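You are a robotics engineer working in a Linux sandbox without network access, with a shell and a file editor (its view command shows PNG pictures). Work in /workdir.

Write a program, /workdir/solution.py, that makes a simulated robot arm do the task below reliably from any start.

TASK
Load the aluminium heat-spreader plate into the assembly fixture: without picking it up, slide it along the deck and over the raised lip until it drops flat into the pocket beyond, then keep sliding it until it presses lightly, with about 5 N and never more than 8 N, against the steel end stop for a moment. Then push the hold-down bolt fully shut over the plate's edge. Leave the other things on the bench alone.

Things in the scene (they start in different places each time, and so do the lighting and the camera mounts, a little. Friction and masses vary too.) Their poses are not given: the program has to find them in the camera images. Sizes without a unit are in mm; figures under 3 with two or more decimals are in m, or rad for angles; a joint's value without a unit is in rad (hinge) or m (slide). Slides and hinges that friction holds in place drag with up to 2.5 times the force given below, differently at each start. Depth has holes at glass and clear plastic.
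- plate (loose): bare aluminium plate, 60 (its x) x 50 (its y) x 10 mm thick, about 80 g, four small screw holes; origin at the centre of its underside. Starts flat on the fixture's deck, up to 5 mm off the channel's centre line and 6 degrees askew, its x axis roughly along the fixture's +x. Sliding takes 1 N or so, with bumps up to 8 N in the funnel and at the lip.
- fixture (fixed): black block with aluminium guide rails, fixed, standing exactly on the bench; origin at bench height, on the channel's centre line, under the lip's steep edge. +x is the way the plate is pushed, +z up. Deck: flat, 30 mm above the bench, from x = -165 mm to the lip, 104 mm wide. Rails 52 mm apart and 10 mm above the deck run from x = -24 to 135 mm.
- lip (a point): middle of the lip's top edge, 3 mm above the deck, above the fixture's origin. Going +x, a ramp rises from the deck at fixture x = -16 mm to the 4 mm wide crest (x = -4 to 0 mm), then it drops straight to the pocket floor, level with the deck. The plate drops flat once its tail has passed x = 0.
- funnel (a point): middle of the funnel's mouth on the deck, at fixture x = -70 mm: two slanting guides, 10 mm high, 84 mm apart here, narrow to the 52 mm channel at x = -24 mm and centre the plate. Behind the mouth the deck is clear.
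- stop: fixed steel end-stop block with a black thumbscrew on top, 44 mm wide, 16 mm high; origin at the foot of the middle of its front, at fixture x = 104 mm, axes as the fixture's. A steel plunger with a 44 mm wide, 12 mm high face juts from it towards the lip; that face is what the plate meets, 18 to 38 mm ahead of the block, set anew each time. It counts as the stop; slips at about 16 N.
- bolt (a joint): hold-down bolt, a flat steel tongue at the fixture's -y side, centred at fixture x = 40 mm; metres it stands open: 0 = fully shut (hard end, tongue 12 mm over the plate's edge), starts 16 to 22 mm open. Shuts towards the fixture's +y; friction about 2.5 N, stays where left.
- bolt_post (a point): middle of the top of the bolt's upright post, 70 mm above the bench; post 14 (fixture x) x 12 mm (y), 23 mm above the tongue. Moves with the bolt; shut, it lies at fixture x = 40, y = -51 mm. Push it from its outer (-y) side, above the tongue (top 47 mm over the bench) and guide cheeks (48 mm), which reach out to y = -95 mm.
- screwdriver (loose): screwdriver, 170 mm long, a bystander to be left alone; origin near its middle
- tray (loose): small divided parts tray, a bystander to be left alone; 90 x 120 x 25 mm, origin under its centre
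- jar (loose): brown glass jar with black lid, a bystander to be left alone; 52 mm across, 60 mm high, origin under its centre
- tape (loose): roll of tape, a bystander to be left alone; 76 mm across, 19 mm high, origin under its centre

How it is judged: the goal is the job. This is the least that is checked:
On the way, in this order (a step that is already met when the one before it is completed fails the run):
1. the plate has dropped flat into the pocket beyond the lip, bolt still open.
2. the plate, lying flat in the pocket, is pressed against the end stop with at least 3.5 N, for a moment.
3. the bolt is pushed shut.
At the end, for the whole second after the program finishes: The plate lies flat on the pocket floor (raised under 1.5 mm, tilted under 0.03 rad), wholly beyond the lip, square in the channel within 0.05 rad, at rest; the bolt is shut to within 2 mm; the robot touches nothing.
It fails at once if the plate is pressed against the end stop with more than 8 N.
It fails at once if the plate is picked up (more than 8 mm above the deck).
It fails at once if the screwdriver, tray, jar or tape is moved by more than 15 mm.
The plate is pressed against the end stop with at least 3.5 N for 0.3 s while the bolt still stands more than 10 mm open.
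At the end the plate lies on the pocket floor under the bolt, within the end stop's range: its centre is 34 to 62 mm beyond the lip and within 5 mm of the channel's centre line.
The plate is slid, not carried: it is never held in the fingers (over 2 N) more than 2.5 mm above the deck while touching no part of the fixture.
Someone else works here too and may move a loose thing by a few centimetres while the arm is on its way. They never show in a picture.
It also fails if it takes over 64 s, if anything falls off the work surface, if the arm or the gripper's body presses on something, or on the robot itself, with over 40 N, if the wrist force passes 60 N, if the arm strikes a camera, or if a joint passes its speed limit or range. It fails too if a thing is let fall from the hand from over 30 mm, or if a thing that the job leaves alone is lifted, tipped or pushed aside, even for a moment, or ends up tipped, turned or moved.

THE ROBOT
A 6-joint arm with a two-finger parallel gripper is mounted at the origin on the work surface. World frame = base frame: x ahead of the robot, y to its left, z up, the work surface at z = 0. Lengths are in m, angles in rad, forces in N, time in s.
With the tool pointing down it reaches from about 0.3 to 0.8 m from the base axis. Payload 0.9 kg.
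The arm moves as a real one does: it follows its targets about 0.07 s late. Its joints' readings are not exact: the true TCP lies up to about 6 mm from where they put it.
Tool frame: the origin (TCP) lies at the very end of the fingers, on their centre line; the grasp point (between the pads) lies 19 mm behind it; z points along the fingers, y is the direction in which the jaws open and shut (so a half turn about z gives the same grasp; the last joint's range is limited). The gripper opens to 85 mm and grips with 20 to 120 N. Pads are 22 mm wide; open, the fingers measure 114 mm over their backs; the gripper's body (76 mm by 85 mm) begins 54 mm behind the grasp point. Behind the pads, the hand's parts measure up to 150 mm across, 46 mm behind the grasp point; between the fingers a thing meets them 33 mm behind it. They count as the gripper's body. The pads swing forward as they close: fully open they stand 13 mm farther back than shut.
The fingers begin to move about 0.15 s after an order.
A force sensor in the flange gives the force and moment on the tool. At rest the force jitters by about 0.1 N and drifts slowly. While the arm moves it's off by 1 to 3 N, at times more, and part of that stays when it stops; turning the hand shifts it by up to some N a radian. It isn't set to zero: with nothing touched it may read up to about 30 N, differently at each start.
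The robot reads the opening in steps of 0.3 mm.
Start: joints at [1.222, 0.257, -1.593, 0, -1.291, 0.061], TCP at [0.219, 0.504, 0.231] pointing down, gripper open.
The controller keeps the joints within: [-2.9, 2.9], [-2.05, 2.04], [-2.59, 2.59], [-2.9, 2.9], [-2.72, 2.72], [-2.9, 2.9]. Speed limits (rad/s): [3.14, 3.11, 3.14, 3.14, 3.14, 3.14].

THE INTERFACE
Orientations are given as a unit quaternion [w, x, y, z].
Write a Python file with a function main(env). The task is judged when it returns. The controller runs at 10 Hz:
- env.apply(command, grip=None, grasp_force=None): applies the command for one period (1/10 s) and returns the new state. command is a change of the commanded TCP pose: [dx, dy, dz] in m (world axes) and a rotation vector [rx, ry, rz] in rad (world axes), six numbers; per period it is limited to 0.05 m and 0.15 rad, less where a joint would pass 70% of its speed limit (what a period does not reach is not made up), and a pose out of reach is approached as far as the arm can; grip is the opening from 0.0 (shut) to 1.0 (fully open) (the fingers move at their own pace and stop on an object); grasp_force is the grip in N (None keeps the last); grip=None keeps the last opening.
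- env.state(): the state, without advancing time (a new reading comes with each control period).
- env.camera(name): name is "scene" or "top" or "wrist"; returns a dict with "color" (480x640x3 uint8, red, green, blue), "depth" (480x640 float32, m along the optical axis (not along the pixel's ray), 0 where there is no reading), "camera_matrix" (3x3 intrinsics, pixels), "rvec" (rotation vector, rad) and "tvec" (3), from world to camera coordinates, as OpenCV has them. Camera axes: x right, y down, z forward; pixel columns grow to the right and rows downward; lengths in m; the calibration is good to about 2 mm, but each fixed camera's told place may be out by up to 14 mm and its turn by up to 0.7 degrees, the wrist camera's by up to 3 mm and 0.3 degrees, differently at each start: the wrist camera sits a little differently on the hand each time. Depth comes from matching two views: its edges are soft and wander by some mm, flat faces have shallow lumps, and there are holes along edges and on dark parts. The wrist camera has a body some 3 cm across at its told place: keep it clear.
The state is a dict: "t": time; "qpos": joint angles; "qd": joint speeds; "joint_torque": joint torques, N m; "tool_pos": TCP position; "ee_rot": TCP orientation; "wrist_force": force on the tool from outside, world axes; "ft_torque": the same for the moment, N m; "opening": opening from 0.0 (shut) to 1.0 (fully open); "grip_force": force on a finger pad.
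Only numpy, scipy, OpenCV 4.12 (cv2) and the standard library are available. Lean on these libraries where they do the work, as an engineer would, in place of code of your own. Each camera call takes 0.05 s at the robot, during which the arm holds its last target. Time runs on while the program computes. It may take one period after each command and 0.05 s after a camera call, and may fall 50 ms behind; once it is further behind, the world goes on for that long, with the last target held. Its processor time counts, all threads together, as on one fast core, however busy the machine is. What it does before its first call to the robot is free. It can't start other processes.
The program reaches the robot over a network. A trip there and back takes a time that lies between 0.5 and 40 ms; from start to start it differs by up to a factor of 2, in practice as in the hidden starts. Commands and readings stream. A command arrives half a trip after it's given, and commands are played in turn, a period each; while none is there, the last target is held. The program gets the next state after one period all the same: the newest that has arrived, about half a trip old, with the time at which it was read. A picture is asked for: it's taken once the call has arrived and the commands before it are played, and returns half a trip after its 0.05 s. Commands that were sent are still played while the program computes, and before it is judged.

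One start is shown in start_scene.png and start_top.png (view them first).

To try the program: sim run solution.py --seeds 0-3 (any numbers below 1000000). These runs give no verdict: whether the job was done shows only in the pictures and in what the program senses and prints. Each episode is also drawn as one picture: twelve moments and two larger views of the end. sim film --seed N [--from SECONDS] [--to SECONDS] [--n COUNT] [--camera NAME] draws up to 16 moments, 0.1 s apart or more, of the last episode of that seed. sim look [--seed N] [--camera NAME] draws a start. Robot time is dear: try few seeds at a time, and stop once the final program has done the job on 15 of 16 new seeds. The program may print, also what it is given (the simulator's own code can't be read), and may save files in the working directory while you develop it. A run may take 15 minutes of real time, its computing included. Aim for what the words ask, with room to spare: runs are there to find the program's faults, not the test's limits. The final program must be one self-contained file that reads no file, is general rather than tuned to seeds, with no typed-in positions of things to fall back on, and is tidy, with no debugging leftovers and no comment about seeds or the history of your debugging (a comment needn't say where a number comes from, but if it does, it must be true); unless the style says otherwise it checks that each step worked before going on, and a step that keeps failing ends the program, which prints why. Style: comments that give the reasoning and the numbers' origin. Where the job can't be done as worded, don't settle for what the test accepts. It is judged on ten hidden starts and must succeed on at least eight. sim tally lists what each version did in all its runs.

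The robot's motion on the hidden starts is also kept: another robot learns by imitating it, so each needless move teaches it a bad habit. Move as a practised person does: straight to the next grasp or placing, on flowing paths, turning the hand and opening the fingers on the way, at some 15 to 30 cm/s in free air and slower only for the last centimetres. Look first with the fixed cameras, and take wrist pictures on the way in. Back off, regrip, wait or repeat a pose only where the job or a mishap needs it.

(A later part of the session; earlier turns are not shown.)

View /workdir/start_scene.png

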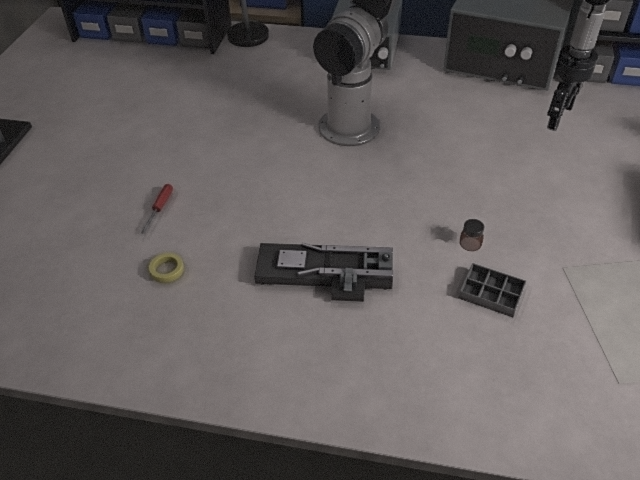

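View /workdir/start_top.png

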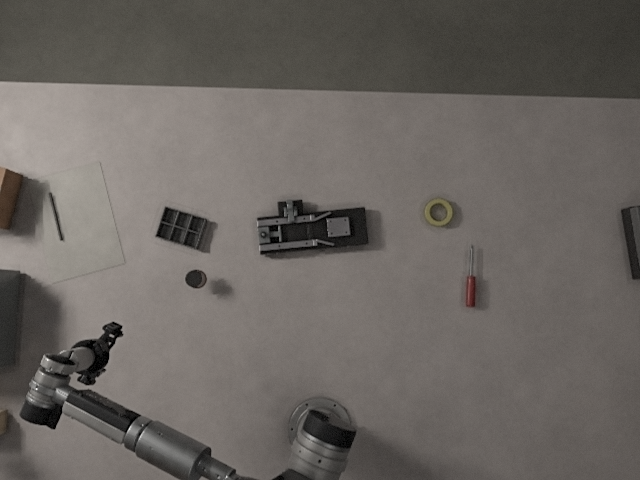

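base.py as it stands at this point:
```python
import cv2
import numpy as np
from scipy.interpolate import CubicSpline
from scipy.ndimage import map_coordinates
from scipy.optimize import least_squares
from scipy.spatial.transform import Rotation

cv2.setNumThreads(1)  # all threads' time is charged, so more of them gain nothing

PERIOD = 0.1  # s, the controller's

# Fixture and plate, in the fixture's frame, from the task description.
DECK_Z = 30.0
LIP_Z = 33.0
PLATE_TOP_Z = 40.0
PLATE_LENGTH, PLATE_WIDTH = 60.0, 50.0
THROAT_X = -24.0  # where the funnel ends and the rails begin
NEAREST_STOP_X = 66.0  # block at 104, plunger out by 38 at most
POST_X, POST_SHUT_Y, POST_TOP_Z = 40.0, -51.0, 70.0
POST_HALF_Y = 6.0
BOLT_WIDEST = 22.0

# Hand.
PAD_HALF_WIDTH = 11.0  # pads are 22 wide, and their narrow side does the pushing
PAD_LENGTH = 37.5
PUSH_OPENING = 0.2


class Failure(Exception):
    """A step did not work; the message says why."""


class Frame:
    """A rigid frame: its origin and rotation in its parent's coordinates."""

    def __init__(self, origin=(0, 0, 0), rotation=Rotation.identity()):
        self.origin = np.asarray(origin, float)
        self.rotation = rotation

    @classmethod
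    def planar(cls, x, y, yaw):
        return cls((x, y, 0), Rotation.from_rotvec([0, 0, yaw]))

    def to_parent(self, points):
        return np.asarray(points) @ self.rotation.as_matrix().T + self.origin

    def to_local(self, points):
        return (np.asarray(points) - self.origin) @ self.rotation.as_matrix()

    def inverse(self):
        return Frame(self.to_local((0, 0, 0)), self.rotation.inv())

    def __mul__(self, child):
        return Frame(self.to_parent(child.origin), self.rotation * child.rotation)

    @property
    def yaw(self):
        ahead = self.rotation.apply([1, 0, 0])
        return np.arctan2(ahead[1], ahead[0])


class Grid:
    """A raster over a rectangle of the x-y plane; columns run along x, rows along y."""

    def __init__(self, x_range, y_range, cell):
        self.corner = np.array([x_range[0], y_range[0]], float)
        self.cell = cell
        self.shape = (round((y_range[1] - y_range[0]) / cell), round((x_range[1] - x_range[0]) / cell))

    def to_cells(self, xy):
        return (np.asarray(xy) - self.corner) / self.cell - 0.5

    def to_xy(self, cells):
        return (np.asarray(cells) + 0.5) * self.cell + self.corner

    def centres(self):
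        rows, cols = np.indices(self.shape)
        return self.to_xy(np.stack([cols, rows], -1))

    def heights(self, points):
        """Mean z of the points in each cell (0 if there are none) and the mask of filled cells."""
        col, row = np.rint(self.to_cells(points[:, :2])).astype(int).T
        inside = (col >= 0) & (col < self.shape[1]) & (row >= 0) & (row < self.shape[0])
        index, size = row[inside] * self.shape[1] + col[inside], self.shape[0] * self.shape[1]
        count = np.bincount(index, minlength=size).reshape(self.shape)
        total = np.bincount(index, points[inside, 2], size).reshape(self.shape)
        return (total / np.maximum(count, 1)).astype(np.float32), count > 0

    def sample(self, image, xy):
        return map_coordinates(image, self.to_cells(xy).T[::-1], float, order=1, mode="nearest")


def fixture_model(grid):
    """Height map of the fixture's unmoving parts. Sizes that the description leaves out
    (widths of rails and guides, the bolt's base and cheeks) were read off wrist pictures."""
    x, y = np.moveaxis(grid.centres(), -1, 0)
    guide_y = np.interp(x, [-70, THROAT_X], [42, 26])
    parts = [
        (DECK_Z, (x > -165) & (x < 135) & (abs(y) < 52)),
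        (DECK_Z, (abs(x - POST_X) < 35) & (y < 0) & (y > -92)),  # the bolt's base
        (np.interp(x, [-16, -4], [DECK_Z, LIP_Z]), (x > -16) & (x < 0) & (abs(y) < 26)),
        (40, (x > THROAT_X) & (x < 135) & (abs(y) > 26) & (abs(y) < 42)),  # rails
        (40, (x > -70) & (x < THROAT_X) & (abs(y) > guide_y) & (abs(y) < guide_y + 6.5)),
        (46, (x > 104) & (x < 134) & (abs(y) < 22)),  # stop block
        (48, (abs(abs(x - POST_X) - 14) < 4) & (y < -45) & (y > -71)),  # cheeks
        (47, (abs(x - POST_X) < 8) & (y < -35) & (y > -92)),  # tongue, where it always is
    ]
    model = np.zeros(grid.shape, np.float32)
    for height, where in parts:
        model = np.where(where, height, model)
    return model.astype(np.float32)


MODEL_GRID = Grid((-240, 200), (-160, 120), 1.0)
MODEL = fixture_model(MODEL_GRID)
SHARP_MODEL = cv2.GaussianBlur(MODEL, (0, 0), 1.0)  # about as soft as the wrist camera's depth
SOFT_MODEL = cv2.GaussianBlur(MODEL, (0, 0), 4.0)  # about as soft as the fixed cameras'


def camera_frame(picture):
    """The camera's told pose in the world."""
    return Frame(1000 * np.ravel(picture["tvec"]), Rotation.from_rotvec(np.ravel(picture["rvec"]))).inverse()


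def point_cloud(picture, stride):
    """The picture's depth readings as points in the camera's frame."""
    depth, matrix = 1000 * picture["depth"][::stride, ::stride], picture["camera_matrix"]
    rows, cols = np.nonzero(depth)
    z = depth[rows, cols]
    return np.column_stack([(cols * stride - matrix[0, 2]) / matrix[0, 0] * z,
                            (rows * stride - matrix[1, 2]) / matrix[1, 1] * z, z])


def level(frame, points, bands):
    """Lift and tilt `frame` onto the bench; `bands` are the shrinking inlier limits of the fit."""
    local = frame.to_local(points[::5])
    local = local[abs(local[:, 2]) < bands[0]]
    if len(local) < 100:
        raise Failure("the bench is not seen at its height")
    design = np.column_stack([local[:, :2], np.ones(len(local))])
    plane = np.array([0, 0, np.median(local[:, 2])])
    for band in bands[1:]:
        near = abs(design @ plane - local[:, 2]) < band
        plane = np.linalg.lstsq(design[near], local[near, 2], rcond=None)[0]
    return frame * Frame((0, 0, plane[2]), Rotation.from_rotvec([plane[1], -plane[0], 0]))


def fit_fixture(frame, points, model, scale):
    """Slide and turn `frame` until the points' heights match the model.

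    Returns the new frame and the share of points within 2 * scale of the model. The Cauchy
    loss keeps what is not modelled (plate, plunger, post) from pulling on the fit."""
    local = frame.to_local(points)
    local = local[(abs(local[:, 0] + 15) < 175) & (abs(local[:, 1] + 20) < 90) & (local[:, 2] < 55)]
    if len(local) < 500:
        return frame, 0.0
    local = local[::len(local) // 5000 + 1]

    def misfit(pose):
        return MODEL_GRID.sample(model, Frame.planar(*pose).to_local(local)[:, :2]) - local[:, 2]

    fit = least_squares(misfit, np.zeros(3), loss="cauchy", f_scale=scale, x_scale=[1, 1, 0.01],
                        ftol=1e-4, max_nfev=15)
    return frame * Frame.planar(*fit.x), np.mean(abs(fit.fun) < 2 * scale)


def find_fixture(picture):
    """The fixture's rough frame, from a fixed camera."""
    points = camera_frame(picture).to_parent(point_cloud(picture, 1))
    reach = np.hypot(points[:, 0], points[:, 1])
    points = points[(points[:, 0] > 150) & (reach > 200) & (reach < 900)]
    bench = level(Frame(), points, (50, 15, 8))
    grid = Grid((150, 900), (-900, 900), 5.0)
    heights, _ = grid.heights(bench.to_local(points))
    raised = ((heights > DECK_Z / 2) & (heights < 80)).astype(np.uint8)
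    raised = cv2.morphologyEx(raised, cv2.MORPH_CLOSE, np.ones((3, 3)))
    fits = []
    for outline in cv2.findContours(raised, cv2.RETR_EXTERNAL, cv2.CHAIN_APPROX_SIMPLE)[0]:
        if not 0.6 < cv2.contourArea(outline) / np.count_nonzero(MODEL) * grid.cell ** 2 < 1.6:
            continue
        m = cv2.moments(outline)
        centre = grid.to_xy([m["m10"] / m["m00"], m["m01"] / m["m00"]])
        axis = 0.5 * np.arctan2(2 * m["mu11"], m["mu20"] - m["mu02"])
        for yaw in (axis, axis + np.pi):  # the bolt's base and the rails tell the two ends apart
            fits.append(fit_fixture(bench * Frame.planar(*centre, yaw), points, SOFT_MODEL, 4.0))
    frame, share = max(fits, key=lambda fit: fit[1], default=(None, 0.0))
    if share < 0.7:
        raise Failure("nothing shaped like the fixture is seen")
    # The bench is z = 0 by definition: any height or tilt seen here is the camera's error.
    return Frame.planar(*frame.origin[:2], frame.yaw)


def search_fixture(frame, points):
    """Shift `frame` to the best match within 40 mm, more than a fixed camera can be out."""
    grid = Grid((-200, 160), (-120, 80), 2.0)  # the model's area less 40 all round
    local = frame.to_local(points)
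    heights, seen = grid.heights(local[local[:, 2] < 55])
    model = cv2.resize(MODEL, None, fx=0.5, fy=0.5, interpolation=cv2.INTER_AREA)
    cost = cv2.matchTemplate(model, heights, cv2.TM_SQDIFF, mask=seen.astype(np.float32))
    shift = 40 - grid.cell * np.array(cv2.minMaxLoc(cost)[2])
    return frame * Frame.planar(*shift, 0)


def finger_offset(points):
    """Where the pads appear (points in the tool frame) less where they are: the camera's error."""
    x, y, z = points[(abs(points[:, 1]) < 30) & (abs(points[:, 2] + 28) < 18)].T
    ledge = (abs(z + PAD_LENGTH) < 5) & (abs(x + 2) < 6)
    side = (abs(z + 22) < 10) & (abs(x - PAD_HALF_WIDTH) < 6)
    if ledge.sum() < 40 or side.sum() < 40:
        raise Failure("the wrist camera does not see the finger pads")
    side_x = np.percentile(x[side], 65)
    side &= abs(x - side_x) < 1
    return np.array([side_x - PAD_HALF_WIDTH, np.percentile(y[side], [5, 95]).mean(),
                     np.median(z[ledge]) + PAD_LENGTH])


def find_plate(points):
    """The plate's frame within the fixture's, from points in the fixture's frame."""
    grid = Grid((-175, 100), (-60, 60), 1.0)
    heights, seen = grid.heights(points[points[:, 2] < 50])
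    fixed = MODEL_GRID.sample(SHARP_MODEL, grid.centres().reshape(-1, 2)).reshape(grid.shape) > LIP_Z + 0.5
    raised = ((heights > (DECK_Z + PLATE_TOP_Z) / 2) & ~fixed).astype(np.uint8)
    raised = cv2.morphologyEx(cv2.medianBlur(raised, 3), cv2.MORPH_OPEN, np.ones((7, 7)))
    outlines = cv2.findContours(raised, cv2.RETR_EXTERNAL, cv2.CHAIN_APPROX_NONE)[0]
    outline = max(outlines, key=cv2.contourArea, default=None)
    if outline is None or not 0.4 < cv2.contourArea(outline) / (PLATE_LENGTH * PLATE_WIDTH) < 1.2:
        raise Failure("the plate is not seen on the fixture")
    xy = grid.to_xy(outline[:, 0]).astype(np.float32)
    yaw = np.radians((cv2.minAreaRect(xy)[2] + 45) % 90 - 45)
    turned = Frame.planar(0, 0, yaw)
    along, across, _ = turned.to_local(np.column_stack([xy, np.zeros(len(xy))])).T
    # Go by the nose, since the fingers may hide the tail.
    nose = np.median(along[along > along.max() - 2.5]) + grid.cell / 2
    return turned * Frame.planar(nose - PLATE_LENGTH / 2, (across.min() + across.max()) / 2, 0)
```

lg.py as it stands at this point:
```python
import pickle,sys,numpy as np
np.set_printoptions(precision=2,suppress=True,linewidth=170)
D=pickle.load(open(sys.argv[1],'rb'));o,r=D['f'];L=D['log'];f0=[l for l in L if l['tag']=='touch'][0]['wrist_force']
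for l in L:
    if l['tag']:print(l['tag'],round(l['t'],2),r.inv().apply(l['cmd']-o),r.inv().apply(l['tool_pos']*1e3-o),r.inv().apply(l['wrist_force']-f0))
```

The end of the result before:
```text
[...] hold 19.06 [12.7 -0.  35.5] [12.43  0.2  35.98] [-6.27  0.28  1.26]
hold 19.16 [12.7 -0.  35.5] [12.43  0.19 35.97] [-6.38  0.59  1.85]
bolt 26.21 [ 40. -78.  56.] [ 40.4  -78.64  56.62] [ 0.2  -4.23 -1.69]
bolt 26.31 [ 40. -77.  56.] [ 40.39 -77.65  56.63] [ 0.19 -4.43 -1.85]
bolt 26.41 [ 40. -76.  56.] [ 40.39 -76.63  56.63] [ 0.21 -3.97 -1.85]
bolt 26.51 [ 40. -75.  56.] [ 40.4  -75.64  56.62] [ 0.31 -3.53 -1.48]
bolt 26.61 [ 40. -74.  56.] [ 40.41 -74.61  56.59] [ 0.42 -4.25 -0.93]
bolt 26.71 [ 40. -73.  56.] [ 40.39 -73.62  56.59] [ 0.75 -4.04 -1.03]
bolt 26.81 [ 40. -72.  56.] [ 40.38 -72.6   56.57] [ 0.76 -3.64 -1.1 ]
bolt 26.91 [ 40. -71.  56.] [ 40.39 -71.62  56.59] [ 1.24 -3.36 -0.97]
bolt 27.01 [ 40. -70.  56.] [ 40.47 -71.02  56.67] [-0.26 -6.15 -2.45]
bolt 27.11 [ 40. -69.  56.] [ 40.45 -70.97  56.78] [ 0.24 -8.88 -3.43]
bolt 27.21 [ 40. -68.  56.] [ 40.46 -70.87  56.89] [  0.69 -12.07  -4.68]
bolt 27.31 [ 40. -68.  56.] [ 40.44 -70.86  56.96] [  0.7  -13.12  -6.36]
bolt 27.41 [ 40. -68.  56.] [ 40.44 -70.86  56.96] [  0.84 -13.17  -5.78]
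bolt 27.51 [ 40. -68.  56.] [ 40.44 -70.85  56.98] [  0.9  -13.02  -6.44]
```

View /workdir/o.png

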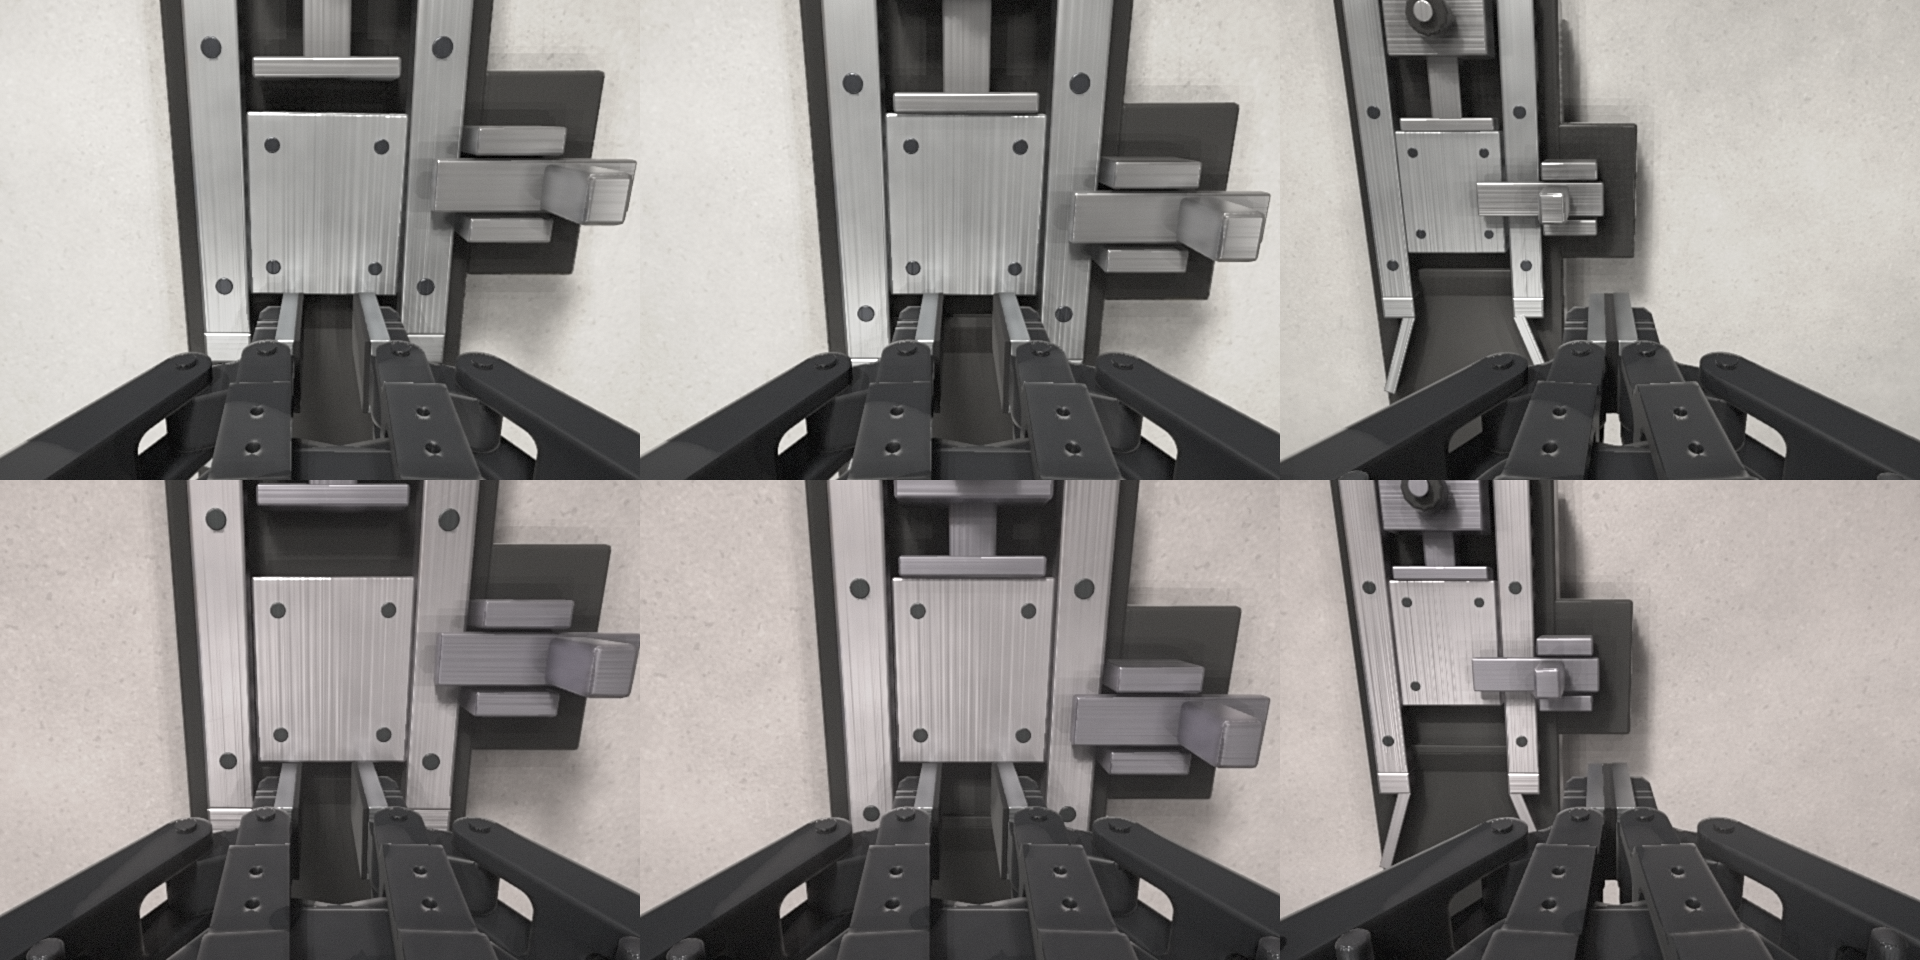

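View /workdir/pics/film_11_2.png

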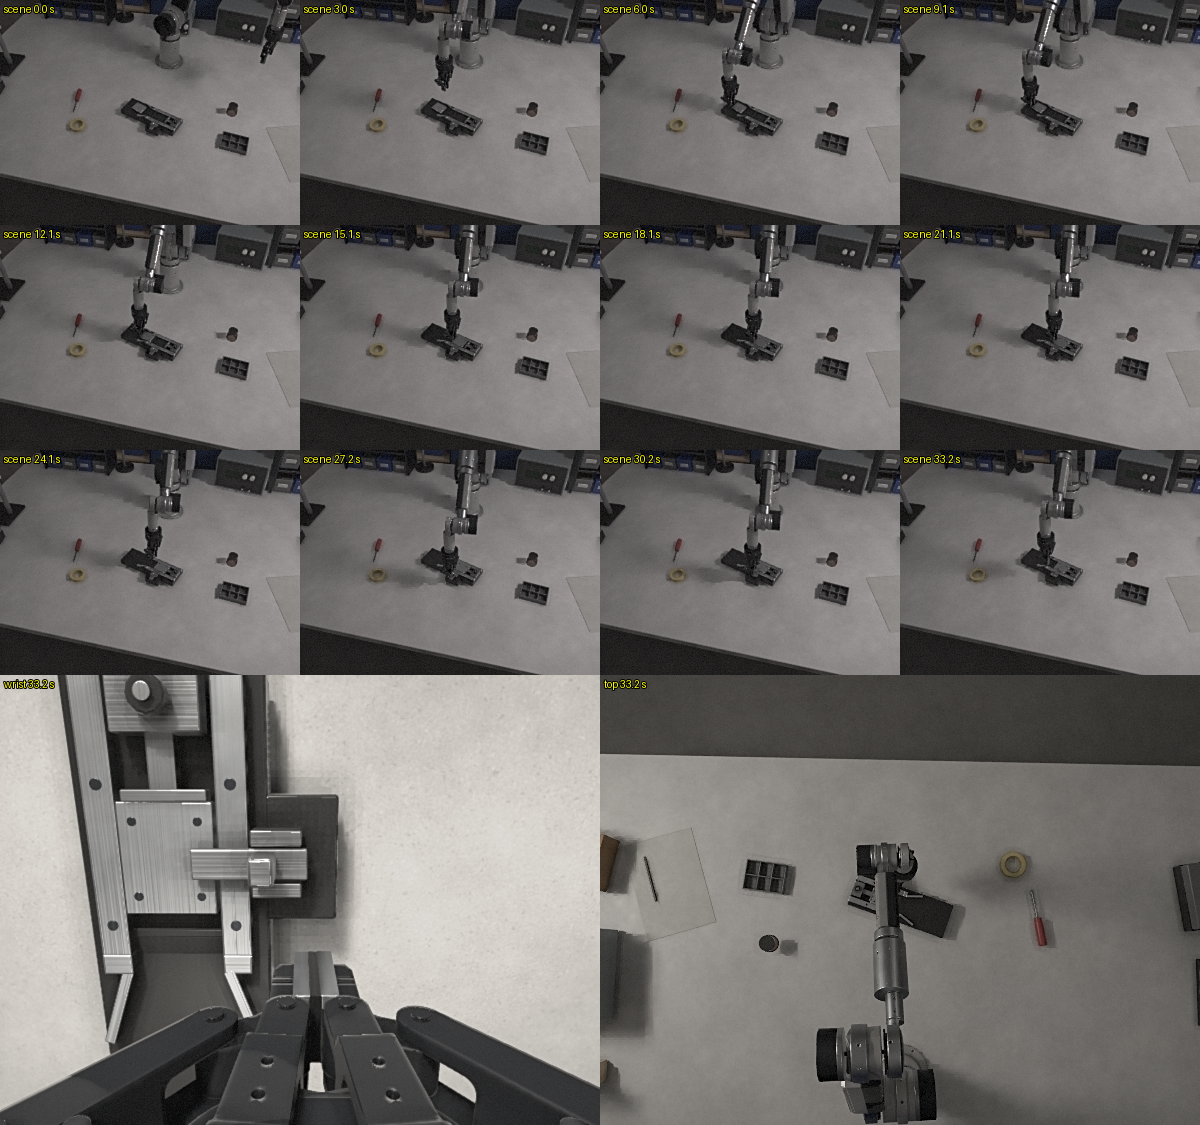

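```bash
cd /workdir; cat > solution.py <<'E'
"""Slide the heat-spreader plate into its fixture, press it on the end stop, shut the bolt.

A fixed camera finds the fixture roughly. Two wrist pictures on the way in fix the fixture, the
plunger and the plate. The hand points down with its camera ahead and pushes the plate's tail
with both fingertips, a little apart, so that the plate follows the hand and can be steered.
The last millimetres to the stop go by force. Then the back of a finger shuts the bolt.

Lengths are in mm (the robot's interface is in m), forces in N, angles in rad. A pose is
(x, y, z, yaw) of the TCP in the fixture's frame, with the tool pointing down.
"""
import cv2
import numpy as np
from scipy.interpolate import CubicHermiteSpline, PchipInterpolator
from scipy.ndimage import map_coordinates
from scipy.optimize import least_squares
from scipy.spatial.transform import Rotation

cv2.setNumThreads(1)  # all threads' time is charged, so more of them gain nothing

PERIOD = 0.1  # s, the controller's
ATTEMPTS = 3  # per step; a try takes under 10 s of the 64 s allowed

# Fixture and plate, from the task description.
DECK_Z, LIP_Z, PLATE_TOP_Z = 30.0, 33.0, 40.0
PLATE_LENGTH, PLATE_WIDTH = 60.0, 50.0
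MOUTH_X, THROAT_X = -70.0, -24.0  # the funnel's two ends
STOP_RANGE_X = (66.0, 86.0)  # the plunger's face: 18 to 38 ahead of the block at 104
POST_X, POST_SHUT_Y, POST_TOP_Z = 40.0, -51.0, 70.0
POST_HALF_Y = 6.0
BOLT_WIDEST = 22.0

# Hand.
PAD_HALF_WIDTH = 11.0  # the pads are 22 wide, and their narrow side does the pushing
PAD_LENGTH = 37.5  # tip to top ledge; touching the deck agreed with this to about 0.5
FINGER_BACK = 14.0  # centre line to a shut finger's back where it meets the post (measured)
PUSH_OPENING = 0.2  # the tips then span 30 of the channel's 52
TCP_TO_NOSE = PAD_HALF_WIDTH + PLATE_LENGTH

# Fingertip heights. Above about 37 the tips were seen to ride up on the plate's edge, and the
# arm strays by up to 2 when a joint reverses, so they run low and rise only to clear the lip.
# The arm settles about 0.5 above its target, which leaves 1.5 to 2 over the lip.
DECK_PUSH_Z = DECK_Z + 2.5
LIP_PUSH_Z = LIP_Z + 1.3
BOLT_PUSH_Z = 57.0  # about midway between the cheeks (48) and the post's top (70)

# Where the wrist pictures are taken. The camera sits 64 ahead of the TCP and 144 above it.
SURVEY_POSE = (-10, 30, 185, 0)  # shows funnel, bolt and plunger even if 30 out
PLATE_VIEW = (-45, 0, 90)  # from the plate's centre: the fingers just clear its tail
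USUAL_PLATE_X = -90.0  # only aims the camera: the plate starts at the funnel's mouth
CHECK_POSE = (20, -78, 105, 0)  # above the post, with the whole pocket in view

# Speeds, mm/s, and acceleration, mm/s^2.
TRAVEL_SPEED = 280.0
HOP_SPEED = 170.0
SLIDE_SPEED = 50.0
TOUCH_SPEED = 20.0
ACCELERATION = 600.0

# Pressing on the stop.
PRESS_FORCE = 5.0
STIFFNESS = 9.0  # N per mm of commanded travel, measured against the stop
CREEP_STEP = 0.15  # per period: 1.4 N, so a reaction two periods late still stays below 5 N
CREEP_MARGIN = 2.0  # the close picture predicted the contact to about 0.5
SLIDE_MARGIN = 4.5  # for the prediction from the more distant survey picture
JAM_FORCE = 13.0  # above the 8 N bumps plus the sensor's 3 N error in motion
BOLT_END_FORCE = 10.0  # above the bolt's greatest drag, 2.5 x 2.5 N, plus that error


class Failure(Exception):
    """A step did not work; the message says why."""


# ---------------------------------------------------------------- geometry

class Frame:
    """A rigid frame: its origin and rotation in its parent's coordinates."""

    def __init__(self, origin=(0, 0, 0), rotation=Rotation.identity()):
        self.origin = np.asarray(origin, float)
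        self.rotation = rotation

    @classmethod
    def planar(cls, x, y, yaw):
        return cls((x, y, 0), Rotation.from_rotvec([0, 0, yaw]))

    def to_parent(self, points):
        return np.asarray(points) @ self.rotation.as_matrix().T + self.origin

    def to_local(self, points):
        return (np.asarray(points) - self.origin) @ self.rotation.as_matrix()

    def inverse(self):
        return Frame(self.to_local((0, 0, 0)), self.rotation.inv())

    def __mul__(self, child):
        return Frame(self.to_parent(child.origin), self.rotation * child.rotation)

    @property
    def yaw(self):
        ahead = self.rotation.apply([1, 0, 0])
        return np.arctan2(ahead[1], ahead[0])


class Grid:
    """A raster over a rectangle of the x-y plane; columns run along x, rows along y."""

    def __init__(self, x_range, y_range, cell):
        self.corner = np.array([x_range[0], y_range[0]], float)
        self.cell = cell
        self.shape = tuple(round((high - low) / cell) for low, high in (y_range, x_range))

    def to_cells(self, xy):
        return (np.asarray(xy) - self.corner) / self.cell - 0.5

    def to_xy(self, cells):
        return (np.asarray(cells) + 0.5) * self.cell + self.corner

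    def centres(self):
        """The x and the y of every cell."""
        return np.moveaxis(self.to_xy(np.dstack(np.indices(self.shape)[::-1])), -1, 0)

    def heights(self, points):
        """Mean z of the points in each cell (0 if there are none), and which cells have any."""
        col, row = np.rint(self.to_cells(points[:, :2])).astype(int).T
        inside = (col >= 0) & (col < self.shape[1]) & (row >= 0) & (row < self.shape[0])
        index, size = row[inside] * self.shape[1] + col[inside], self.shape[0] * self.shape[1]
        count = np.bincount(index, minlength=size).reshape(self.shape)
        total = np.bincount(index, points[inside, 2], size).reshape(self.shape)
        return (total / np.maximum(count, 1)).astype(np.float32), count > 0

    def sample(self, image, points):
        cells = self.to_cells(points[:, :2]).T[::-1]
        return map_coordinates(image, cells, output=float, order=1, mode="nearest")


def fixture_heights(x, y):
    """Height of the fixture's unmoving parts. Sizes that the description leaves out (the widths
    of rails and guides, the bolt's base and cheeks) were read off wrist pictures."""
    guide_y = np.interp(x, [MOUTH_X, THROAT_X], [42, 26])
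    parts = [
        (DECK_Z, (x > -165) & (x < 135) & (abs(y) < 52)),
        (DECK_Z, (abs(x - POST_X) < 35) & (y < 0) & (y > -92)),  # the bolt's base
        (np.interp(x, [-16, -4], [DECK_Z, LIP_Z]), (x > -16) & (x < 0) & (abs(y) < 26)),
        (40, (x > THROAT_X) & (x < 135) & (abs(y) > 26) & (abs(y) < 42)),  # rails
        (40, (x > MOUTH_X) & (x < THROAT_X) & (abs(y) > guide_y) & (abs(y) < guide_y + 6.5)),
        (46, (x > 104) & (x < 134) & (abs(y) < 22)),  # stop block
        (48, (abs(abs(x - POST_X) - 14) < 4) & (y < -45) & (y > -71)),  # cheeks
        (47, (abs(x - POST_X) < 8) & (y < -35) & (y > -75)),  # tongue, open or shut
    ]
    heights = np.zeros(x.shape)
    for height, where in parts:
        heights = np.where(where, height, heights)
    return heights.astype(np.float32)


def plate_heights(x, y):
    """Height around the plate's centre when it lies on the deck."""
    return np.where((abs(x) < PLATE_LENGTH / 2) & (abs(y) < PLATE_WIDTH / 2), PLATE_TOP_Z, DECK_Z)


# The models are blurred about as much as the depth that they are matched with.
MODEL_GRID = Grid((-250, 210), (-170, 130), 1.0)
FIXTURE_MODEL = fixture_heights(*MODEL_GRID.centres())
FIXTURE_NEAR = cv2.GaussianBlur(FIXTURE_MODEL, (0, 0), 1.0)
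FIXTURE_FAR = cv2.GaussianBlur(FIXTURE_MODEL, (0, 0), 4.0)
PLATE_NEAR = cv2.GaussianBlur(plate_heights(*MODEL_GRID.centres()), (0, 0), 1.0)


# ---------------------------------------------------------------- seeing

def camera_frame(picture):
    """The camera's told pose in the world."""
    rotation = Rotation.from_rotvec(np.ravel(picture["rvec"]))
    return Frame(1000 * np.ravel(picture["tvec"]), rotation).inverse()


def point_cloud(picture, stride):
    """The picture's depth readings as points in the camera's frame."""
    depth, matrix = 1000 * picture["depth"][::stride, ::stride], picture["camera_matrix"]
    rows, cols = np.nonzero(depth)
    z = depth[rows, cols]
    return np.column_stack([(cols * stride - matrix[0, 2]) / matrix[0, 0] * z,
                            (rows * stride - matrix[1, 2]) / matrix[1, 1] * z, z])


def fit_plane(points, bands):
    """(dz/dx, dz/dy, z at the origin) of the main level surface; `bands` shrink onto it."""
    design = np.column_stack([points[:, :2], np.ones(len(points))])
    plane = np.array([0, 0, np.median(points[:, 2])])
    for band in bands:
        near = abs(design @ plane - points[:, 2]) < band
        plane = np.linalg.lstsq(design[near], points[near, 2], rcond=None)[0]
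    return plane


def level(frame, points, bands=(15, 4, 2)):
    """Lift and tilt `frame` onto the bench, which lies within bands[0] of it."""
    local = frame.to_local(points[::5])
    local = local[abs(local[:, 2]) < bands[0]]
    if len(local) < 100:
        raise Failure("the bench is not seen at its height")
    slope_x, slope_y, height = fit_plane(local, bands[1:])
    return frame * Frame((0, 0, height), Rotation.from_rotvec([slope_y, -slope_x, 0]))


def fit_model(local, model, scale):
    """The shift and turn of `model` that best matches the points' heights, and the share of them
    that it explains. The Cauchy loss keeps what is not modelled from pulling on the fit."""
    if len(local) < 300:
        return Frame(), 0.0
    local = local[::len(local) // 5000 + 1]

    def misfit(pose):
        return MODEL_GRID.sample(model, Frame.planar(*pose).to_local(local)) - local[:, 2]

    fit = least_squares(misfit, np.zeros(3), loss="cauchy", f_scale=scale,
                        x_scale=[1, 1, 0.01], ftol=1e-4, max_nfev=15)
    return Frame.planar(*fit.x), np.mean(abs(fit.fun) < 2 * scale)


def fit_fixture(frame, points, model, scale):
    """Refine the fixture's frame on the points around it; also returns the share explained."""
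    local = frame.to_local(points)
    x, y, z = local.T
    step, share = fit_model(local[(abs(x + 15) < 175) & (abs(y + 20) < 90) & (z < 55)], model, scale)
    return frame * step, share


def find_fixture(picture):
    """The fixture's rough frame, from a fixed camera."""
    points = camera_frame(picture).to_parent(point_cloud(picture, 1))
    reach = np.hypot(points[:, 0], points[:, 1])
    points = points[(points[:, 0] > 150) & (reach > 200) & (reach < 900)]
    bench = level(Frame(), points, (50, 15, 8))
    grid = Grid((150, 900), (-900, 900), 5.0)
    heights, _ = grid.heights(bench.to_local(points))
    raised = ((heights > DECK_Z / 2) & (heights < POST_TOP_Z + 10)).astype(np.uint8)
    raised = cv2.morphologyEx(raised, cv2.MORPH_CLOSE, np.ones((3, 3)))
    fits = []
    for outline in cv2.findContours(raised, cv2.RETR_EXTERNAL, cv2.CHAIN_APPROX_SIMPLE)[0]:
        m = cv2.moments(outline)
        if not 0.6 < m["m00"] * grid.cell ** 2 / np.count_nonzero(FIXTURE_MODEL) < 1.6:
            continue
        centre = grid.to_xy([m["m10"] / m["m00"], m["m01"] / m["m00"]])
        axis = 0.5 * np.arctan2(2 * m["mu11"], m["mu20"] - m["mu02"])
        for yaw in (axis, axis + np.pi):  # the bolt's base and the rails tell the two ends apart
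            fits.append(fit_fixture(bench * Frame.planar(*centre, yaw), points, FIXTURE_FAR, 4.0))
    frame, share = max(fits, key=lambda fit: fit[1], default=(None, 0.0))
    if share < 0.7:
        raise Failure("nothing shaped like the fixture is seen")
    # The bench is z = 0 by definition: any height or tilt seen here is the camera's error.
    return Frame.planar(*frame.origin[:2], frame.yaw)


def search_fixture(frame, points):
    """Shift `frame` to the best match within 50, more than a fixed camera can be out
    (14 in place plus 0.7 degrees over 1.75 m)."""
    grid = Grid((-200, 160), (-120, 80), 2.0)  # MODEL_GRID less 50 all round
    local = frame.to_local(points)
    heights, seen = grid.heights(local[local[:, 2] < 55])
    model = cv2.resize(FIXTURE_MODEL, None, fx=0.5, fy=0.5, interpolation=cv2.INTER_AREA)
    cost = cv2.matchTemplate(model, heights, cv2.TM_SQDIFF, mask=seen.astype(np.float32))
    return frame * Frame.planar(*(50 - grid.cell * np.array(cv2.minMaxLoc(cost)[2])), 0)


def refine_fixture(frame, points):
    """The fixture's frame from a wrist picture, given one that is a few mm out at most."""
    frame, share = fit_fixture(level(frame, points), points, FIXTURE_NEAR, 2.0)
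    if share < 0.6:  # plate, plunger and post are not modelled: 0.8 to 0.9 is usual
        raise Failure(f"only {share:.0%} of the wrist picture matches the fixture")
    return frame


def pad_offset(points):
    """Where the pads appear (points in the tool frame) less where they are, or None.

    This is the wrist camera's mounting error. The pads' top ledge gives z, their side x and y."""
    x, y, z = points[(abs(points[:, 1]) < 30) & (abs(points[:, 2] + 28) < 18)].T
    ledge = (abs(z + PAD_LENGTH) < 5) & (abs(x + 2) < 6)
    side = (abs(z + 22) < 10) & (abs(x - PAD_HALF_WIDTH) < 6)
    if ledge.sum() < 30 or side.sum() < 30:
        return None
    side_x = np.percentile(x[side], 65)  # the rest is the fingers' ribs, which stand further back
    side &= abs(x - side_x) < 1
    return np.array([side_x - PAD_HALF_WIDTH, np.percentile(y[side], [5, 95]).mean(),
                     np.median(z[ledge]) + PAD_LENGTH])


def find_plate(local):
    """The plate's frame within the fixture's, from points in the fixture's frame."""
    x, y, z = local.T
    local = local[(x < STOP_RANGE_X[1]) & (abs(y) < 70) & (z < 50)]
    local = local[MODEL_GRID.sample(FIXTURE_NEAR, local) < LIP_Z + 0.5]  # not rails or guides
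    grid = Grid((-200, 90), (-70, 70), 2.0)
    raised = (grid.heights(local)[0] > (DECK_Z + PLATE_TOP_Z) / 2).astype(np.uint8)
    raised = cv2.morphologyEx(cv2.medianBlur(raised, 3), cv2.MORPH_OPEN, np.ones((5, 5)))
    outlines = cv2.findContours(raised, cv2.RETR_EXTERNAL, cv2.CHAIN_APPROX_SIMPLE)[0]
    outline = max(outlines, key=cv2.contourArea, default=None)
    if outline is None or cv2.contourArea(outline) * grid.cell ** 2 < PLATE_LENGTH * PLATE_WIDTH / 4:
        raise Failure("the plate is not seen on the fixture")
    xy = grid.to_xy(outline[:, 0]).astype(np.float32)
    turned = Frame.planar(0, 0, np.radians((cv2.minAreaRect(xy)[2] + 45) % 90 - 45))
    along, across, _ = turned.to_local(np.column_stack([xy, np.zeros(len(xy))])).T
    # Start from the nose, since the fingers may hide the tail.
    plate = turned * Frame.planar(along.max() - PLATE_LENGTH / 2, (across.min() + across.max()) / 2, 0)
    around = plate.to_local(local)
    around = around[(abs(around[:, 0]) < PLATE_LENGTH / 2 + 8) & (abs(around[:, 1]) < PLATE_WIDTH / 2 + 8)]
    around[:, 2] = np.clip(around[:, 2], DECK_Z, PLATE_TOP_Z)
    step, share = fit_model(around, PLATE_NEAR, 2.0)
    if share < 0.75:
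        raise Failure("what lies on the fixture is not shaped like the plate")
    return plate * step


def find_stop(local, beyond):
    """x of the plunger's face, looked for past x = `beyond`. If it is not made out, the nearest
    place where it could be, which only makes the creep longer."""
    x, y, z = local.T
    x, _, z = local[(x > beyond) & (x < STOP_RANGE_X[1] + 8) & (abs(y) < 19) & (abs(z - 36) < 9)].T
    if np.count_nonzero(z > 39) < 30:
        return beyond
    edge = np.flatnonzero(abs(x - np.percentile(x[z > 39], 3)) < 3)
    edge = edge[np.argsort(x[edge])]
    # The soft edge crosses half the face's height at the x that best parts low from high points.
    return x[edge[np.argmin(np.cumsum(np.sign(z[edge] - 36)))]]


def check_plate_flat(local, nose_x):
    """Raise unless the plate lies flat on the pocket's floor with its nose near `nose_x`."""
    centre = local - [nose_x - PLATE_LENGTH / 2, 0, 0]
    x, y, z = centre.T
    top = centre[(abs(x) < 23) & (y > -9) & (y < 21) & (z < 50)]  # clear of edges and tongue
    if len(top) < 100 or np.mean(top[:, 2] > PLATE_TOP_Z - 3) < 0.9:
        raise Failure("the plate is not where it was pushed to")
    slope_x, slope_y, height = fit_plane(top, (4, 2))
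    tilt, lift = np.hypot(slope_x, slope_y), height - PLATE_TOP_Z
    if tilt > 0.025 or lift > 1.0:  # with its tail on the lip: 0.05 rad and 1.5 mm
        raise Failure(f"the plate is not flat: tilted {tilt:.3f} rad, raised {lift:.1f} mm")


def bolt_opening(local):
    """How far the bolt stands open, from the middle of its post's top."""
    x, y, z = local.T
    top = (abs(x - POST_X) < 12) & (abs(z - POST_TOP_Z) < 2) & (abs(y - POST_SHUT_Y + 10) < 25)
    if top.sum() < 20:
        raise Failure("the bolt's post is not seen")
    return POST_SHUT_Y - np.median(y[top])


# ---------------------------------------------------------------- the robot

class Robot:
    """The arm and its wrist camera, worked in the fixture's frame."""

    def __init__(self, env, fixture):
        self.env = env
        self.fixture = fixture
        self.state = env.state()
        tool = Frame(1000 * self.state["tool_pos"],
                     Rotation.from_quat(np.roll(self.state["ee_rot"], -1)))
        self.target = tool  # commands are changes, so their sum is kept here
        self.heading = tool.yaw
        self.velocity = np.zeros(4)
        self.grip = None
        # Taken at rest, where the camera's and the tool's told poses belong to the same moment.
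        self.mount = tool.inverse() * camera_frame(env.camera("wrist"))
        self.pad_offsets = []

    @property
    def pose(self):
        """The commanded pose."""
        return np.append(self.fixture.to_local(self.target.origin), self.heading - self.fixture.yaw)

    @property
    def position(self):
        """The measured position."""
        return self.fixture.to_local(1000 * self.state["tool_pos"])

    @property
    def force(self):
        """The raw wrist force; only differences mean anything."""
        return self.fixture.rotation.inv().apply(self.state["wrist_force"])

    def step(self, pose):
        """Command `pose` for one period."""
        self.velocity = (np.asarray(pose) - self.pose) / PERIOD
        self.heading = self.fixture.yaw + pose[3]
        target = Frame(self.fixture.to_parent(pose[:3]), Rotation.from_euler("xz", [np.pi, self.heading]))
        turn = (target.rotation * self.target.rotation.inv()).as_rotvec()
        self.state = self.env.apply(np.append((target.origin - self.target.origin) / 1000, turn), self.grip)
        self.target = target

    def plan(self, waypoints, speed, end_speed=TOUCH_SPEED, slow_for=0.0):
        """One pose per period along a smooth curve through `waypoints`. It takes over the present
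        velocity and covers the last `slow_for` mm at `end_speed`."""
        knots = np.vstack([self.pose, waypoints])
        chord = np.append(0, np.cumsum(np.linalg.norm(np.diff(knots[:, :3], axis=0), axis=1) + 1e-6))
        tangents = PchipInterpolator(chord, knots)(chord, 1)  # monotone: no swing past a waypoint
        start_speed = np.linalg.norm(self.velocity[:3])
        if start_speed > 2 * TOUCH_SPEED:  # any slower, a corner does no harm
            tangents[0] = self.velocity / start_speed
        path = CubicHermiteSpline(chord, knots, tangents)(np.linspace(0, chord[-1], 400))
        lengths = np.linalg.norm(np.diff(path[:, :3], axis=0), axis=1)
        gone = np.cumsum(lengths) - lengths / 2
        to_go = np.maximum(lengths.sum() - slow_for - gone, 0)
        speeds = np.minimum(np.sqrt(np.minimum(start_speed ** 2 + 2 * ACCELERATION * gone,
                                               end_speed ** 2 + 2 * ACCELERATION * to_go)), speed)
        times = np.append(0, np.cumsum(lengths / speeds))
        ticks = np.linspace(0, times[-1], max(1, round(times[-1] / PERIOD)) + 1)[1:]
        return np.column_stack([np.interp(ticks, times, values) for values in path.T])

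    def move(self, waypoints, speed, end_speed=TOUCH_SPEED, slow_for=0.0, limit=JAM_FORCE):
        """Follow a planned curve; if the force changes by more than `limit`, give way and raise."""
        unloaded, trail = self.force, [self.pose] * 3
        for pose in self.plan(waypoints, speed, end_speed, slow_for):
            self.step(pose)
            load = np.linalg.norm(self.force - unloaded)
            if load > limit:
                self.step(trail[-3])  # the contact is up to two periods old
                self.velocity[:] = 0
                raise Failure(f"blocked with {load:.0f} N at fixture {np.round(pose[:3])} mm")
            trail.append(pose)

    def look(self, calibrate=False):
        """World points from a wrist picture, shifted so that the pads appear where they are.
        Things are then placed relative to the real fingers, whatever the joints' errors."""
        picture = self.env.camera("wrist")
        points = self.mount.to_parent(point_cloud(picture, 2))
        offset = pad_offset(points) if calibrate else None
        if offset is not None:
            self.pad_offsets.append(offset)
        if self.pad_offsets:
            points -= np.mean(self.pad_offsets, axis=0)
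        return (camera_frame(picture) * self.mount.inverse()).to_parent(points)

    def lift_clear(self):
        """Draw the fingers back from whatever they push on, and up above the post."""
        x, y, z, yaw = self.pose
        if z < POST_TOP_Z:
            dx, dy = (0, -5) if y < POST_SHUT_Y else (-5, 0)
            self.move([(x + dx, y + dy, z + 2, yaw), (x + dx, y + dy, POST_TOP_Z + 15, yaw)],
                      HOP_SPEED, limit=np.inf)


# ---------------------------------------------------------------- the job

def persist(name, step, recover=lambda: None):
    """Run `step` until it works, ATTEMPTS times at most."""
    for attempt in range(1, ATTEMPTS + 1):
        try:
            return step()
        except Failure as failure:
            print(f"{name}, try {attempt}: {failure}")
            recover()
    raise Failure(f"{name} failed {ATTEMPTS} times")


def locate_fixture(env):
    """The top camera sees the fixture best; the scene camera stands in for it."""
    cameras = iter(("top", "scene", "top"))
    return persist("finding the fixture", lambda: find_fixture(env.camera(next(cameras))))


def push_height(x):
    """Fingertip height at TCP x. It rises while the plate tips over the crest, and is up before
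    the pads' front reaches the crest at TCP x = -15."""
    return np.interp(x, [-50, -24], [DECK_PUSH_Z, LIP_PUSH_Z])


class Job:
    """The steps of the task, and what has been found out so far."""

    def __init__(self, robot):
        self.robot = robot
        self.plate = Frame.planar(USUAL_PLATE_X, 0, 0)
        self.stop_x = STOP_RANGE_X[0]

    def survey(self):
        """Fly in over the fixture, and fix it and the plunger in passing."""
        robot = self.robot
        robot.grip = PUSH_OPENING
        robot.move([SURVEY_POSE], TRAVEL_SPEED, end_speed=HOP_SPEED)
        points = robot.look(calibrate=True)
        robot.fixture = refine_fixture(search_fixture(level(robot.fixture, points), points), points)
        stop_x = find_stop(robot.fixture.to_local(points), STOP_RANGE_X[0] - 4)
        self.stop_x = np.clip(stop_x, *STOP_RANGE_X)

    def sight_plate(self):
        """Find the plate as late as possible, on the way down, since someone may have moved it."""
        robot = self.robot
        robot.move([(*(self.plate.origin + PLATE_VIEW), 0)], HOP_SPEED, end_speed=80)
        points = robot.look(calibrate=True)
        if not robot.pad_offsets:
            raise Failure("the wrist camera does not see the finger pads")
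        robot.fixture = refine_fixture(robot.fixture, points)
        self.plate = find_plate(robot.fixture.to_local(points))

    def slide_path(self):
        """Poses from just behind the plate to just short of the stop, which first steer the plate
        onto the centre line and square, so that it need not scrape along the funnel."""
        (x0, y0, _), yaw0 = self.plate.origin, self.plate.yaw
        # The tips span +-15 and are 30 behind the plate's centre, so it stays seated on both
        # while it is led sideways by less than 1 in 2; 1 in 2.5 leaves some room.
        steered_x = x0 + max(2.5 * abs(y0), 100 * abs(yaw0), 20)
        end_x = max(self.stop_x - SLIDE_MARGIN, PLATE_LENGTH + 2.5) - PLATE_LENGTH / 2  # tail past the lip
        # 8 of run-up lets the arm settle after its reversal before it meets the plate.
        frames = [self.plate * Frame.planar(-8, 0, 0)]
        for x in np.append(np.arange(x0, end_x - 2, 4), max(end_x, x0 - 4)):
            left = np.interp(x, [x0, steered_x], [1, 0])
            frames.append(Frame.planar(x, y0 * left, yaw0 * left))
        tips = [frame.to_parent((-PLATE_LENGTH / 2 - PAD_HALF_WIDTH, 0, 0)) for frame in frames]
        return np.array([(x, y, push_height(x), frame.yaw) for (x, y, _), frame in zip(tips, frames)])

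    def slide(self):
        """Land behind the plate, slide it over the lip, and see that it has dropped."""
        robot = self.robot
        self.sight_plate()
        path = self.slide_path()
        robot.move([path[0] + (0, 0, 20, 0), path[0]], HOP_SPEED, slow_for=8, limit=6)
        # Far off the centre line the plate may catch on a guide, so there it goes gently.
        speed = SLIDE_SPEED if abs(self.plate.origin[1]) < 10 else TOUCH_SPEED
        try:
            robot.move(path[1:], speed, end_speed=10, slow_for=1)
        finally:  # another try must look for the plate where it now is
            self.plate = Frame.planar(robot.pose[0] + PAD_HALF_WIDTH + PLATE_LENGTH / 2, robot.pose[1], 0)
        points = robot.look()
        local = level(robot.fixture, points).to_local(points)
        nose_x = robot.pose[0] + TCP_TO_NOSE
        check_plate_flat(local, nose_x)
        self.stop_x = find_stop(local, nose_x + 1.5)

    def press(self):
        """Creep up to the stop and hold PRESS_FORCE on it.

        The sensor's zero is the median of the last readings before the contact. They include the
        plate's sliding friction, so what is added to them is the force on the stop. The force is
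        approached from below only, since the joints take some 0.3 s to reverse."""
        robot = self.robot
        pose, contact_x = robot.pose, self.stop_x - TCP_TO_NOSE
        free, held = [-robot.force[0]], []
        while len(held) < 7:  # 0.7 s, over twice the 0.3 s asked for
            load = -robot.force[0] - np.median(free[-8:])
            if load < 1.0:
                free.append(-robot.force[0])
            if load > PRESS_FORCE + 2:
                raise Failure(f"the force on the stop jumped to {load:.1f} N")
            if pose[0] > contact_x + 8:
                raise Failure("the plate does not meet the stop")
            held = held + [load] if load > PRESS_FORCE - 0.8 else []
            # 0.4 of the shortfall per period does not overshoot with the arm one period late.
            advance = 0.4 * (PRESS_FORCE - np.mean(held or [load])) / STIFFNESS
            advance = np.clip(advance, 0, CREEP_STEP)
            if load < 2.0:  # still clear of the stop: close in on the start of the creep
                advance = max(advance, min(0.5 * (contact_x - CREEP_MARGIN - pose[0]), 1.5))
            pose[0] += advance
            robot.step(pose)
        print(f"pressed on the stop with {np.mean(held):.1f} N (most {max(held):.1f} N)")

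    def release(self):
        """Ease off before rising: the pads' friction would lift the plate's tail."""
        robot = self.robot
        pressed_x = robot.position[0]
        for _ in range(8):
            robot.step(robot.pose - (1.0, 0, 0, 0))
            if robot.position[0] < pressed_x - 0.5:
                return
        raise Failure("the fingers do not come away from the plate")

    def load_plate(self):
        self.slide()
        self.press()
        self.release()

    def shut_bolt(self):
        """Hop over the post, push it to its hard end, and look at the result on the way up."""
        robot = self.robot
        shut_y = POST_SHUT_Y - POST_HALF_Y - FINGER_BACK
        outside_y = shut_y - BOLT_WIDEST - 7
        over_z = POST_TOP_Z + 13
        x, y, _, _ = robot.pose
        route = [(POST_X, outside_y + 12, over_z, 0), (POST_X, outside_y, POST_TOP_Z - 2, 0),
                 (POST_X, outside_y + 2, BOLT_PUSH_Z, 0)]
        if y > POST_SHUT_Y:  # in the channel: up out of it first
            route = [(x - 2, y, 52, 0), ((x + POST_X) / 2, -40, over_z, 0)] + route
        for pose in robot.plan(route, HOP_SPEED, end_speed=40):
            if pose[2] > 50:  # shut fingers brace each other; they close once clear of the plate
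                robot.grip = 0.0
            robot.step(pose)
        unloaded = robot.force[1]
        robot.move([(POST_X, shut_y - 1, BOLT_PUSH_Z, 0)], 40, limit=2 * BOLT_END_FORCE)
        # The finger gives about 1 mm for 3 N, so steps of 1 mm meet the hard end softly.
        while unloaded - robot.force[1] < BOLT_END_FORCE and robot.pose[1] < shut_y + 8:
            robot.step(robot.pose + (0, 1.0, 0, 0))
        robot.move([(POST_X, shut_y - 5, BOLT_PUSH_Z + 3, 0), CHECK_POSE], HOP_SPEED, limit=np.inf)
        points = robot.look()
        local = refine_fixture(robot.fixture, points).to_local(points)
        opening = bolt_opening(local)
        if opening > 1.5:
            raise Failure(f"the bolt still stands {opening:.1f} mm open")
        print(f"bolt shut: it is seen {opening:.1f} mm from its end")
        return local

    def run(self):
        persist("the survey", self.survey)
        persist("loading the plate", self.load_plate, self.robot.lift_clear)
        last_view = persist("shutting the bolt", self.shut_bolt, self.robot.lift_clear)
        check_plate_flat(last_view, self.stop_x)


def main(env):
    try:
        Job(Robot(env, locate_fixture(env))).run()
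        print("done: the plate lies flat under the shut bolt")
    except Failure as failure:
        print(f"stopped: {failure}")
E
cat > dev_tail.py <<'E'

# ---- dev logging
import pickle, time
_main=main
_R=[]
_oi=Robot.__init__
def _ni(s,*a):_oi(s,*a);_R.append(s)
Robot.__init__=_ni
_tag=['']
_J=[]
for _n in('survey','sight_plate','slide','press','release','shut_bolt'):
    def _w(n,f):
        def g(s):
            _tag.append(n)
            try:return f(s)
            finally:
                _tag.pop()
                if n!='release':print('  ',n,'t',round(s.robot.state['t'],2),'fix',s.robot.fixture.origin.round(1),np.degrees(s.robot.fixture.yaw).round(2),'plate',s.plate.origin[:2].round(1),np.degrees(s.plate.yaw).round(1),'stop',round(s.stop_x,2))
        setattr(Job,n,g)
    _w(_n,getattr(Job,_n))
class _Env:
    def __init__(s,e):s.e=e;s.log=[];s.pics=[]
    def state(s):return s.e.state()
    def camera(s,n):
        c=s.e.camera(n);s.pics.append((n,_tag[-1],c));return c
    def apply(s,c,grip=None):
        st=s.e.apply(c,grip);s.log.append(dict(st,cmd=_R[0].target.origin+np.array(c[:3])*1e3,tag=_tag[-1]));return st
def main(env):
    e=_Env(env)
    try:_main(e)
    finally:
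        f=_R[0].fixture;n=f'data/r{int(f.origin[0])}_{int(f.origin[1])}.pkl';print(n,np.round(_R[0].pad_offsets,1).tolist())
        pickle.dump(dict(log=e.log,pics=e.pics,f=(f.origin,f.rotation),mount=(_R[0].mount.origin,_R[0].mount.rotation),off=_R[0].pad_offsets),open(n,'wb'))
E
sed -i "s/if l\['tag'\]=='touch'/if l['tag']=='slide'/" lg.py
cat solution.py dev_tail.py > dev.py; sim run dev.py --seeds 2-4
```

```text
seed 2: ran (15.01 s)
  peaks (forces smoothed over 0.04 s; joint_speed as a share of its limit): {'wrist_N': 12.54, 'joint_speed': 0.21}
  printed:
       survey t 2.3 fix [503.8  18.7   4.1] 71.02 plate [-90.   0.] 0.0 stop 71.17
       sight_plate t 3.35 fix [503.8  17.6   4. ] 70.93 plate [-87.6   2.2] -5.0 stop 71.17
       slide t 7.01 fix [503.8  17.6   4. ] 70.93 plate [36.7  0. ] 0.0 stop 71.73
    pressed on the stop with 5.3 N (most 5.6 N)
       press t 10.06 fix [503.8  17.6   4. ] 70.93 plate [36.7  0. ] 0.0 stop 71.73
    bolt shut: it is seen 0.4 mm from its end
       shut_bolt t 13.66 fix [503.8  17.6   4. ] 70.93 plate [36.7  0. ] 0.0 stop 71.73
    done: the plate lies flat under the shut bolt
    data/r503_17.pkl [[-2.8, 0.5, -0.6], [-2.8, 0.7, -0.5]]
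seed 3: ran (14.51 s)
  peaks (forces smoothed over 0.04 s; joint_speed as a share of its limit): {'wrist_N': 14.03, 'joint_speed': 0.28}
  printed:
       survey t 2.4 fix [485.1  10.5   2.8] 93.74 plate [-90.   0.] 0.0 stop 80.59
       sight_plate t 3.35 fix [485.2  10.3   3.1] 93.74 plate [-95.2  -0.5] -3.5 stop 80.59
       slide t 7.31 fix [485.2  10.3   3.1] 93.74 plate [46.1 -0. ] 0.0 stop 80.75
    pressed on the stop with 5.1 N (most 5.5 N)
       press t 9.86 fix [485.2  10.3   3.1] 93.74 plate [46.1 -0. ] 0.0 stop 80.75
    bolt shut: it is seen 0.9 mm from its end
       shut_bolt t 13.16 fix [485.2  10.3   3.1] 93.74 plate [46.1 -0. ] 0.0 stop 80.75
    done: the plate lies flat under the shut bolt
    data/r485_10.pkl [[-0.8, 0.4, -1.4], [-0.8, 0.4, -1.4]]
seed 4: ran (14.51 s)
  peaks (forces smoothed over 0.04 s; joint_speed as a share of its limit): {'wrist_N': 14.97, 'joint_speed': 0.19}
  printed:
       survey t 2.3 fix [570.9  46.3   3.5] 70.76 plate [-90.   0.] 0.0 stop 83.7
       sight_plate t 3.35 fix [570.7  45.8   3.5] 71.02 plate [-87.5  -1.2] -3.8 stop 83.7
       slide t 7.21 fix [570.7  45.8   3.5] 71.02 plate [49.2 -0. ] 0.0 stop 84.01
    pressed on the stop with 5.1 N (most 5.6 N)
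       press t 9.86 fix [570.7  45.8   3.5] 71.02 plate [49.2 -0. ] 0.0 stop 84.01
    bolt shut: it is seen 0.8 mm from its end
       shut_bolt t 13.16 fix [570.7  45.8   3.5] 71.02 plate [49.2 -0. ] 0.0 stop 84.01
    done: the plate lies flat under the shut bolt
    data/r570_45.pkl [[-0.2, 0.6, 1.3], [-0.3, 0.3, 1.4]]
seed 2 drawn, picture: /workdir/pics/film_14_2.png
seed 3 drawn, picture: /workdir/pics/film_14_3.png
seed 4 drawn, picture: /workdir/pics/film_14_4.png
3 run
```

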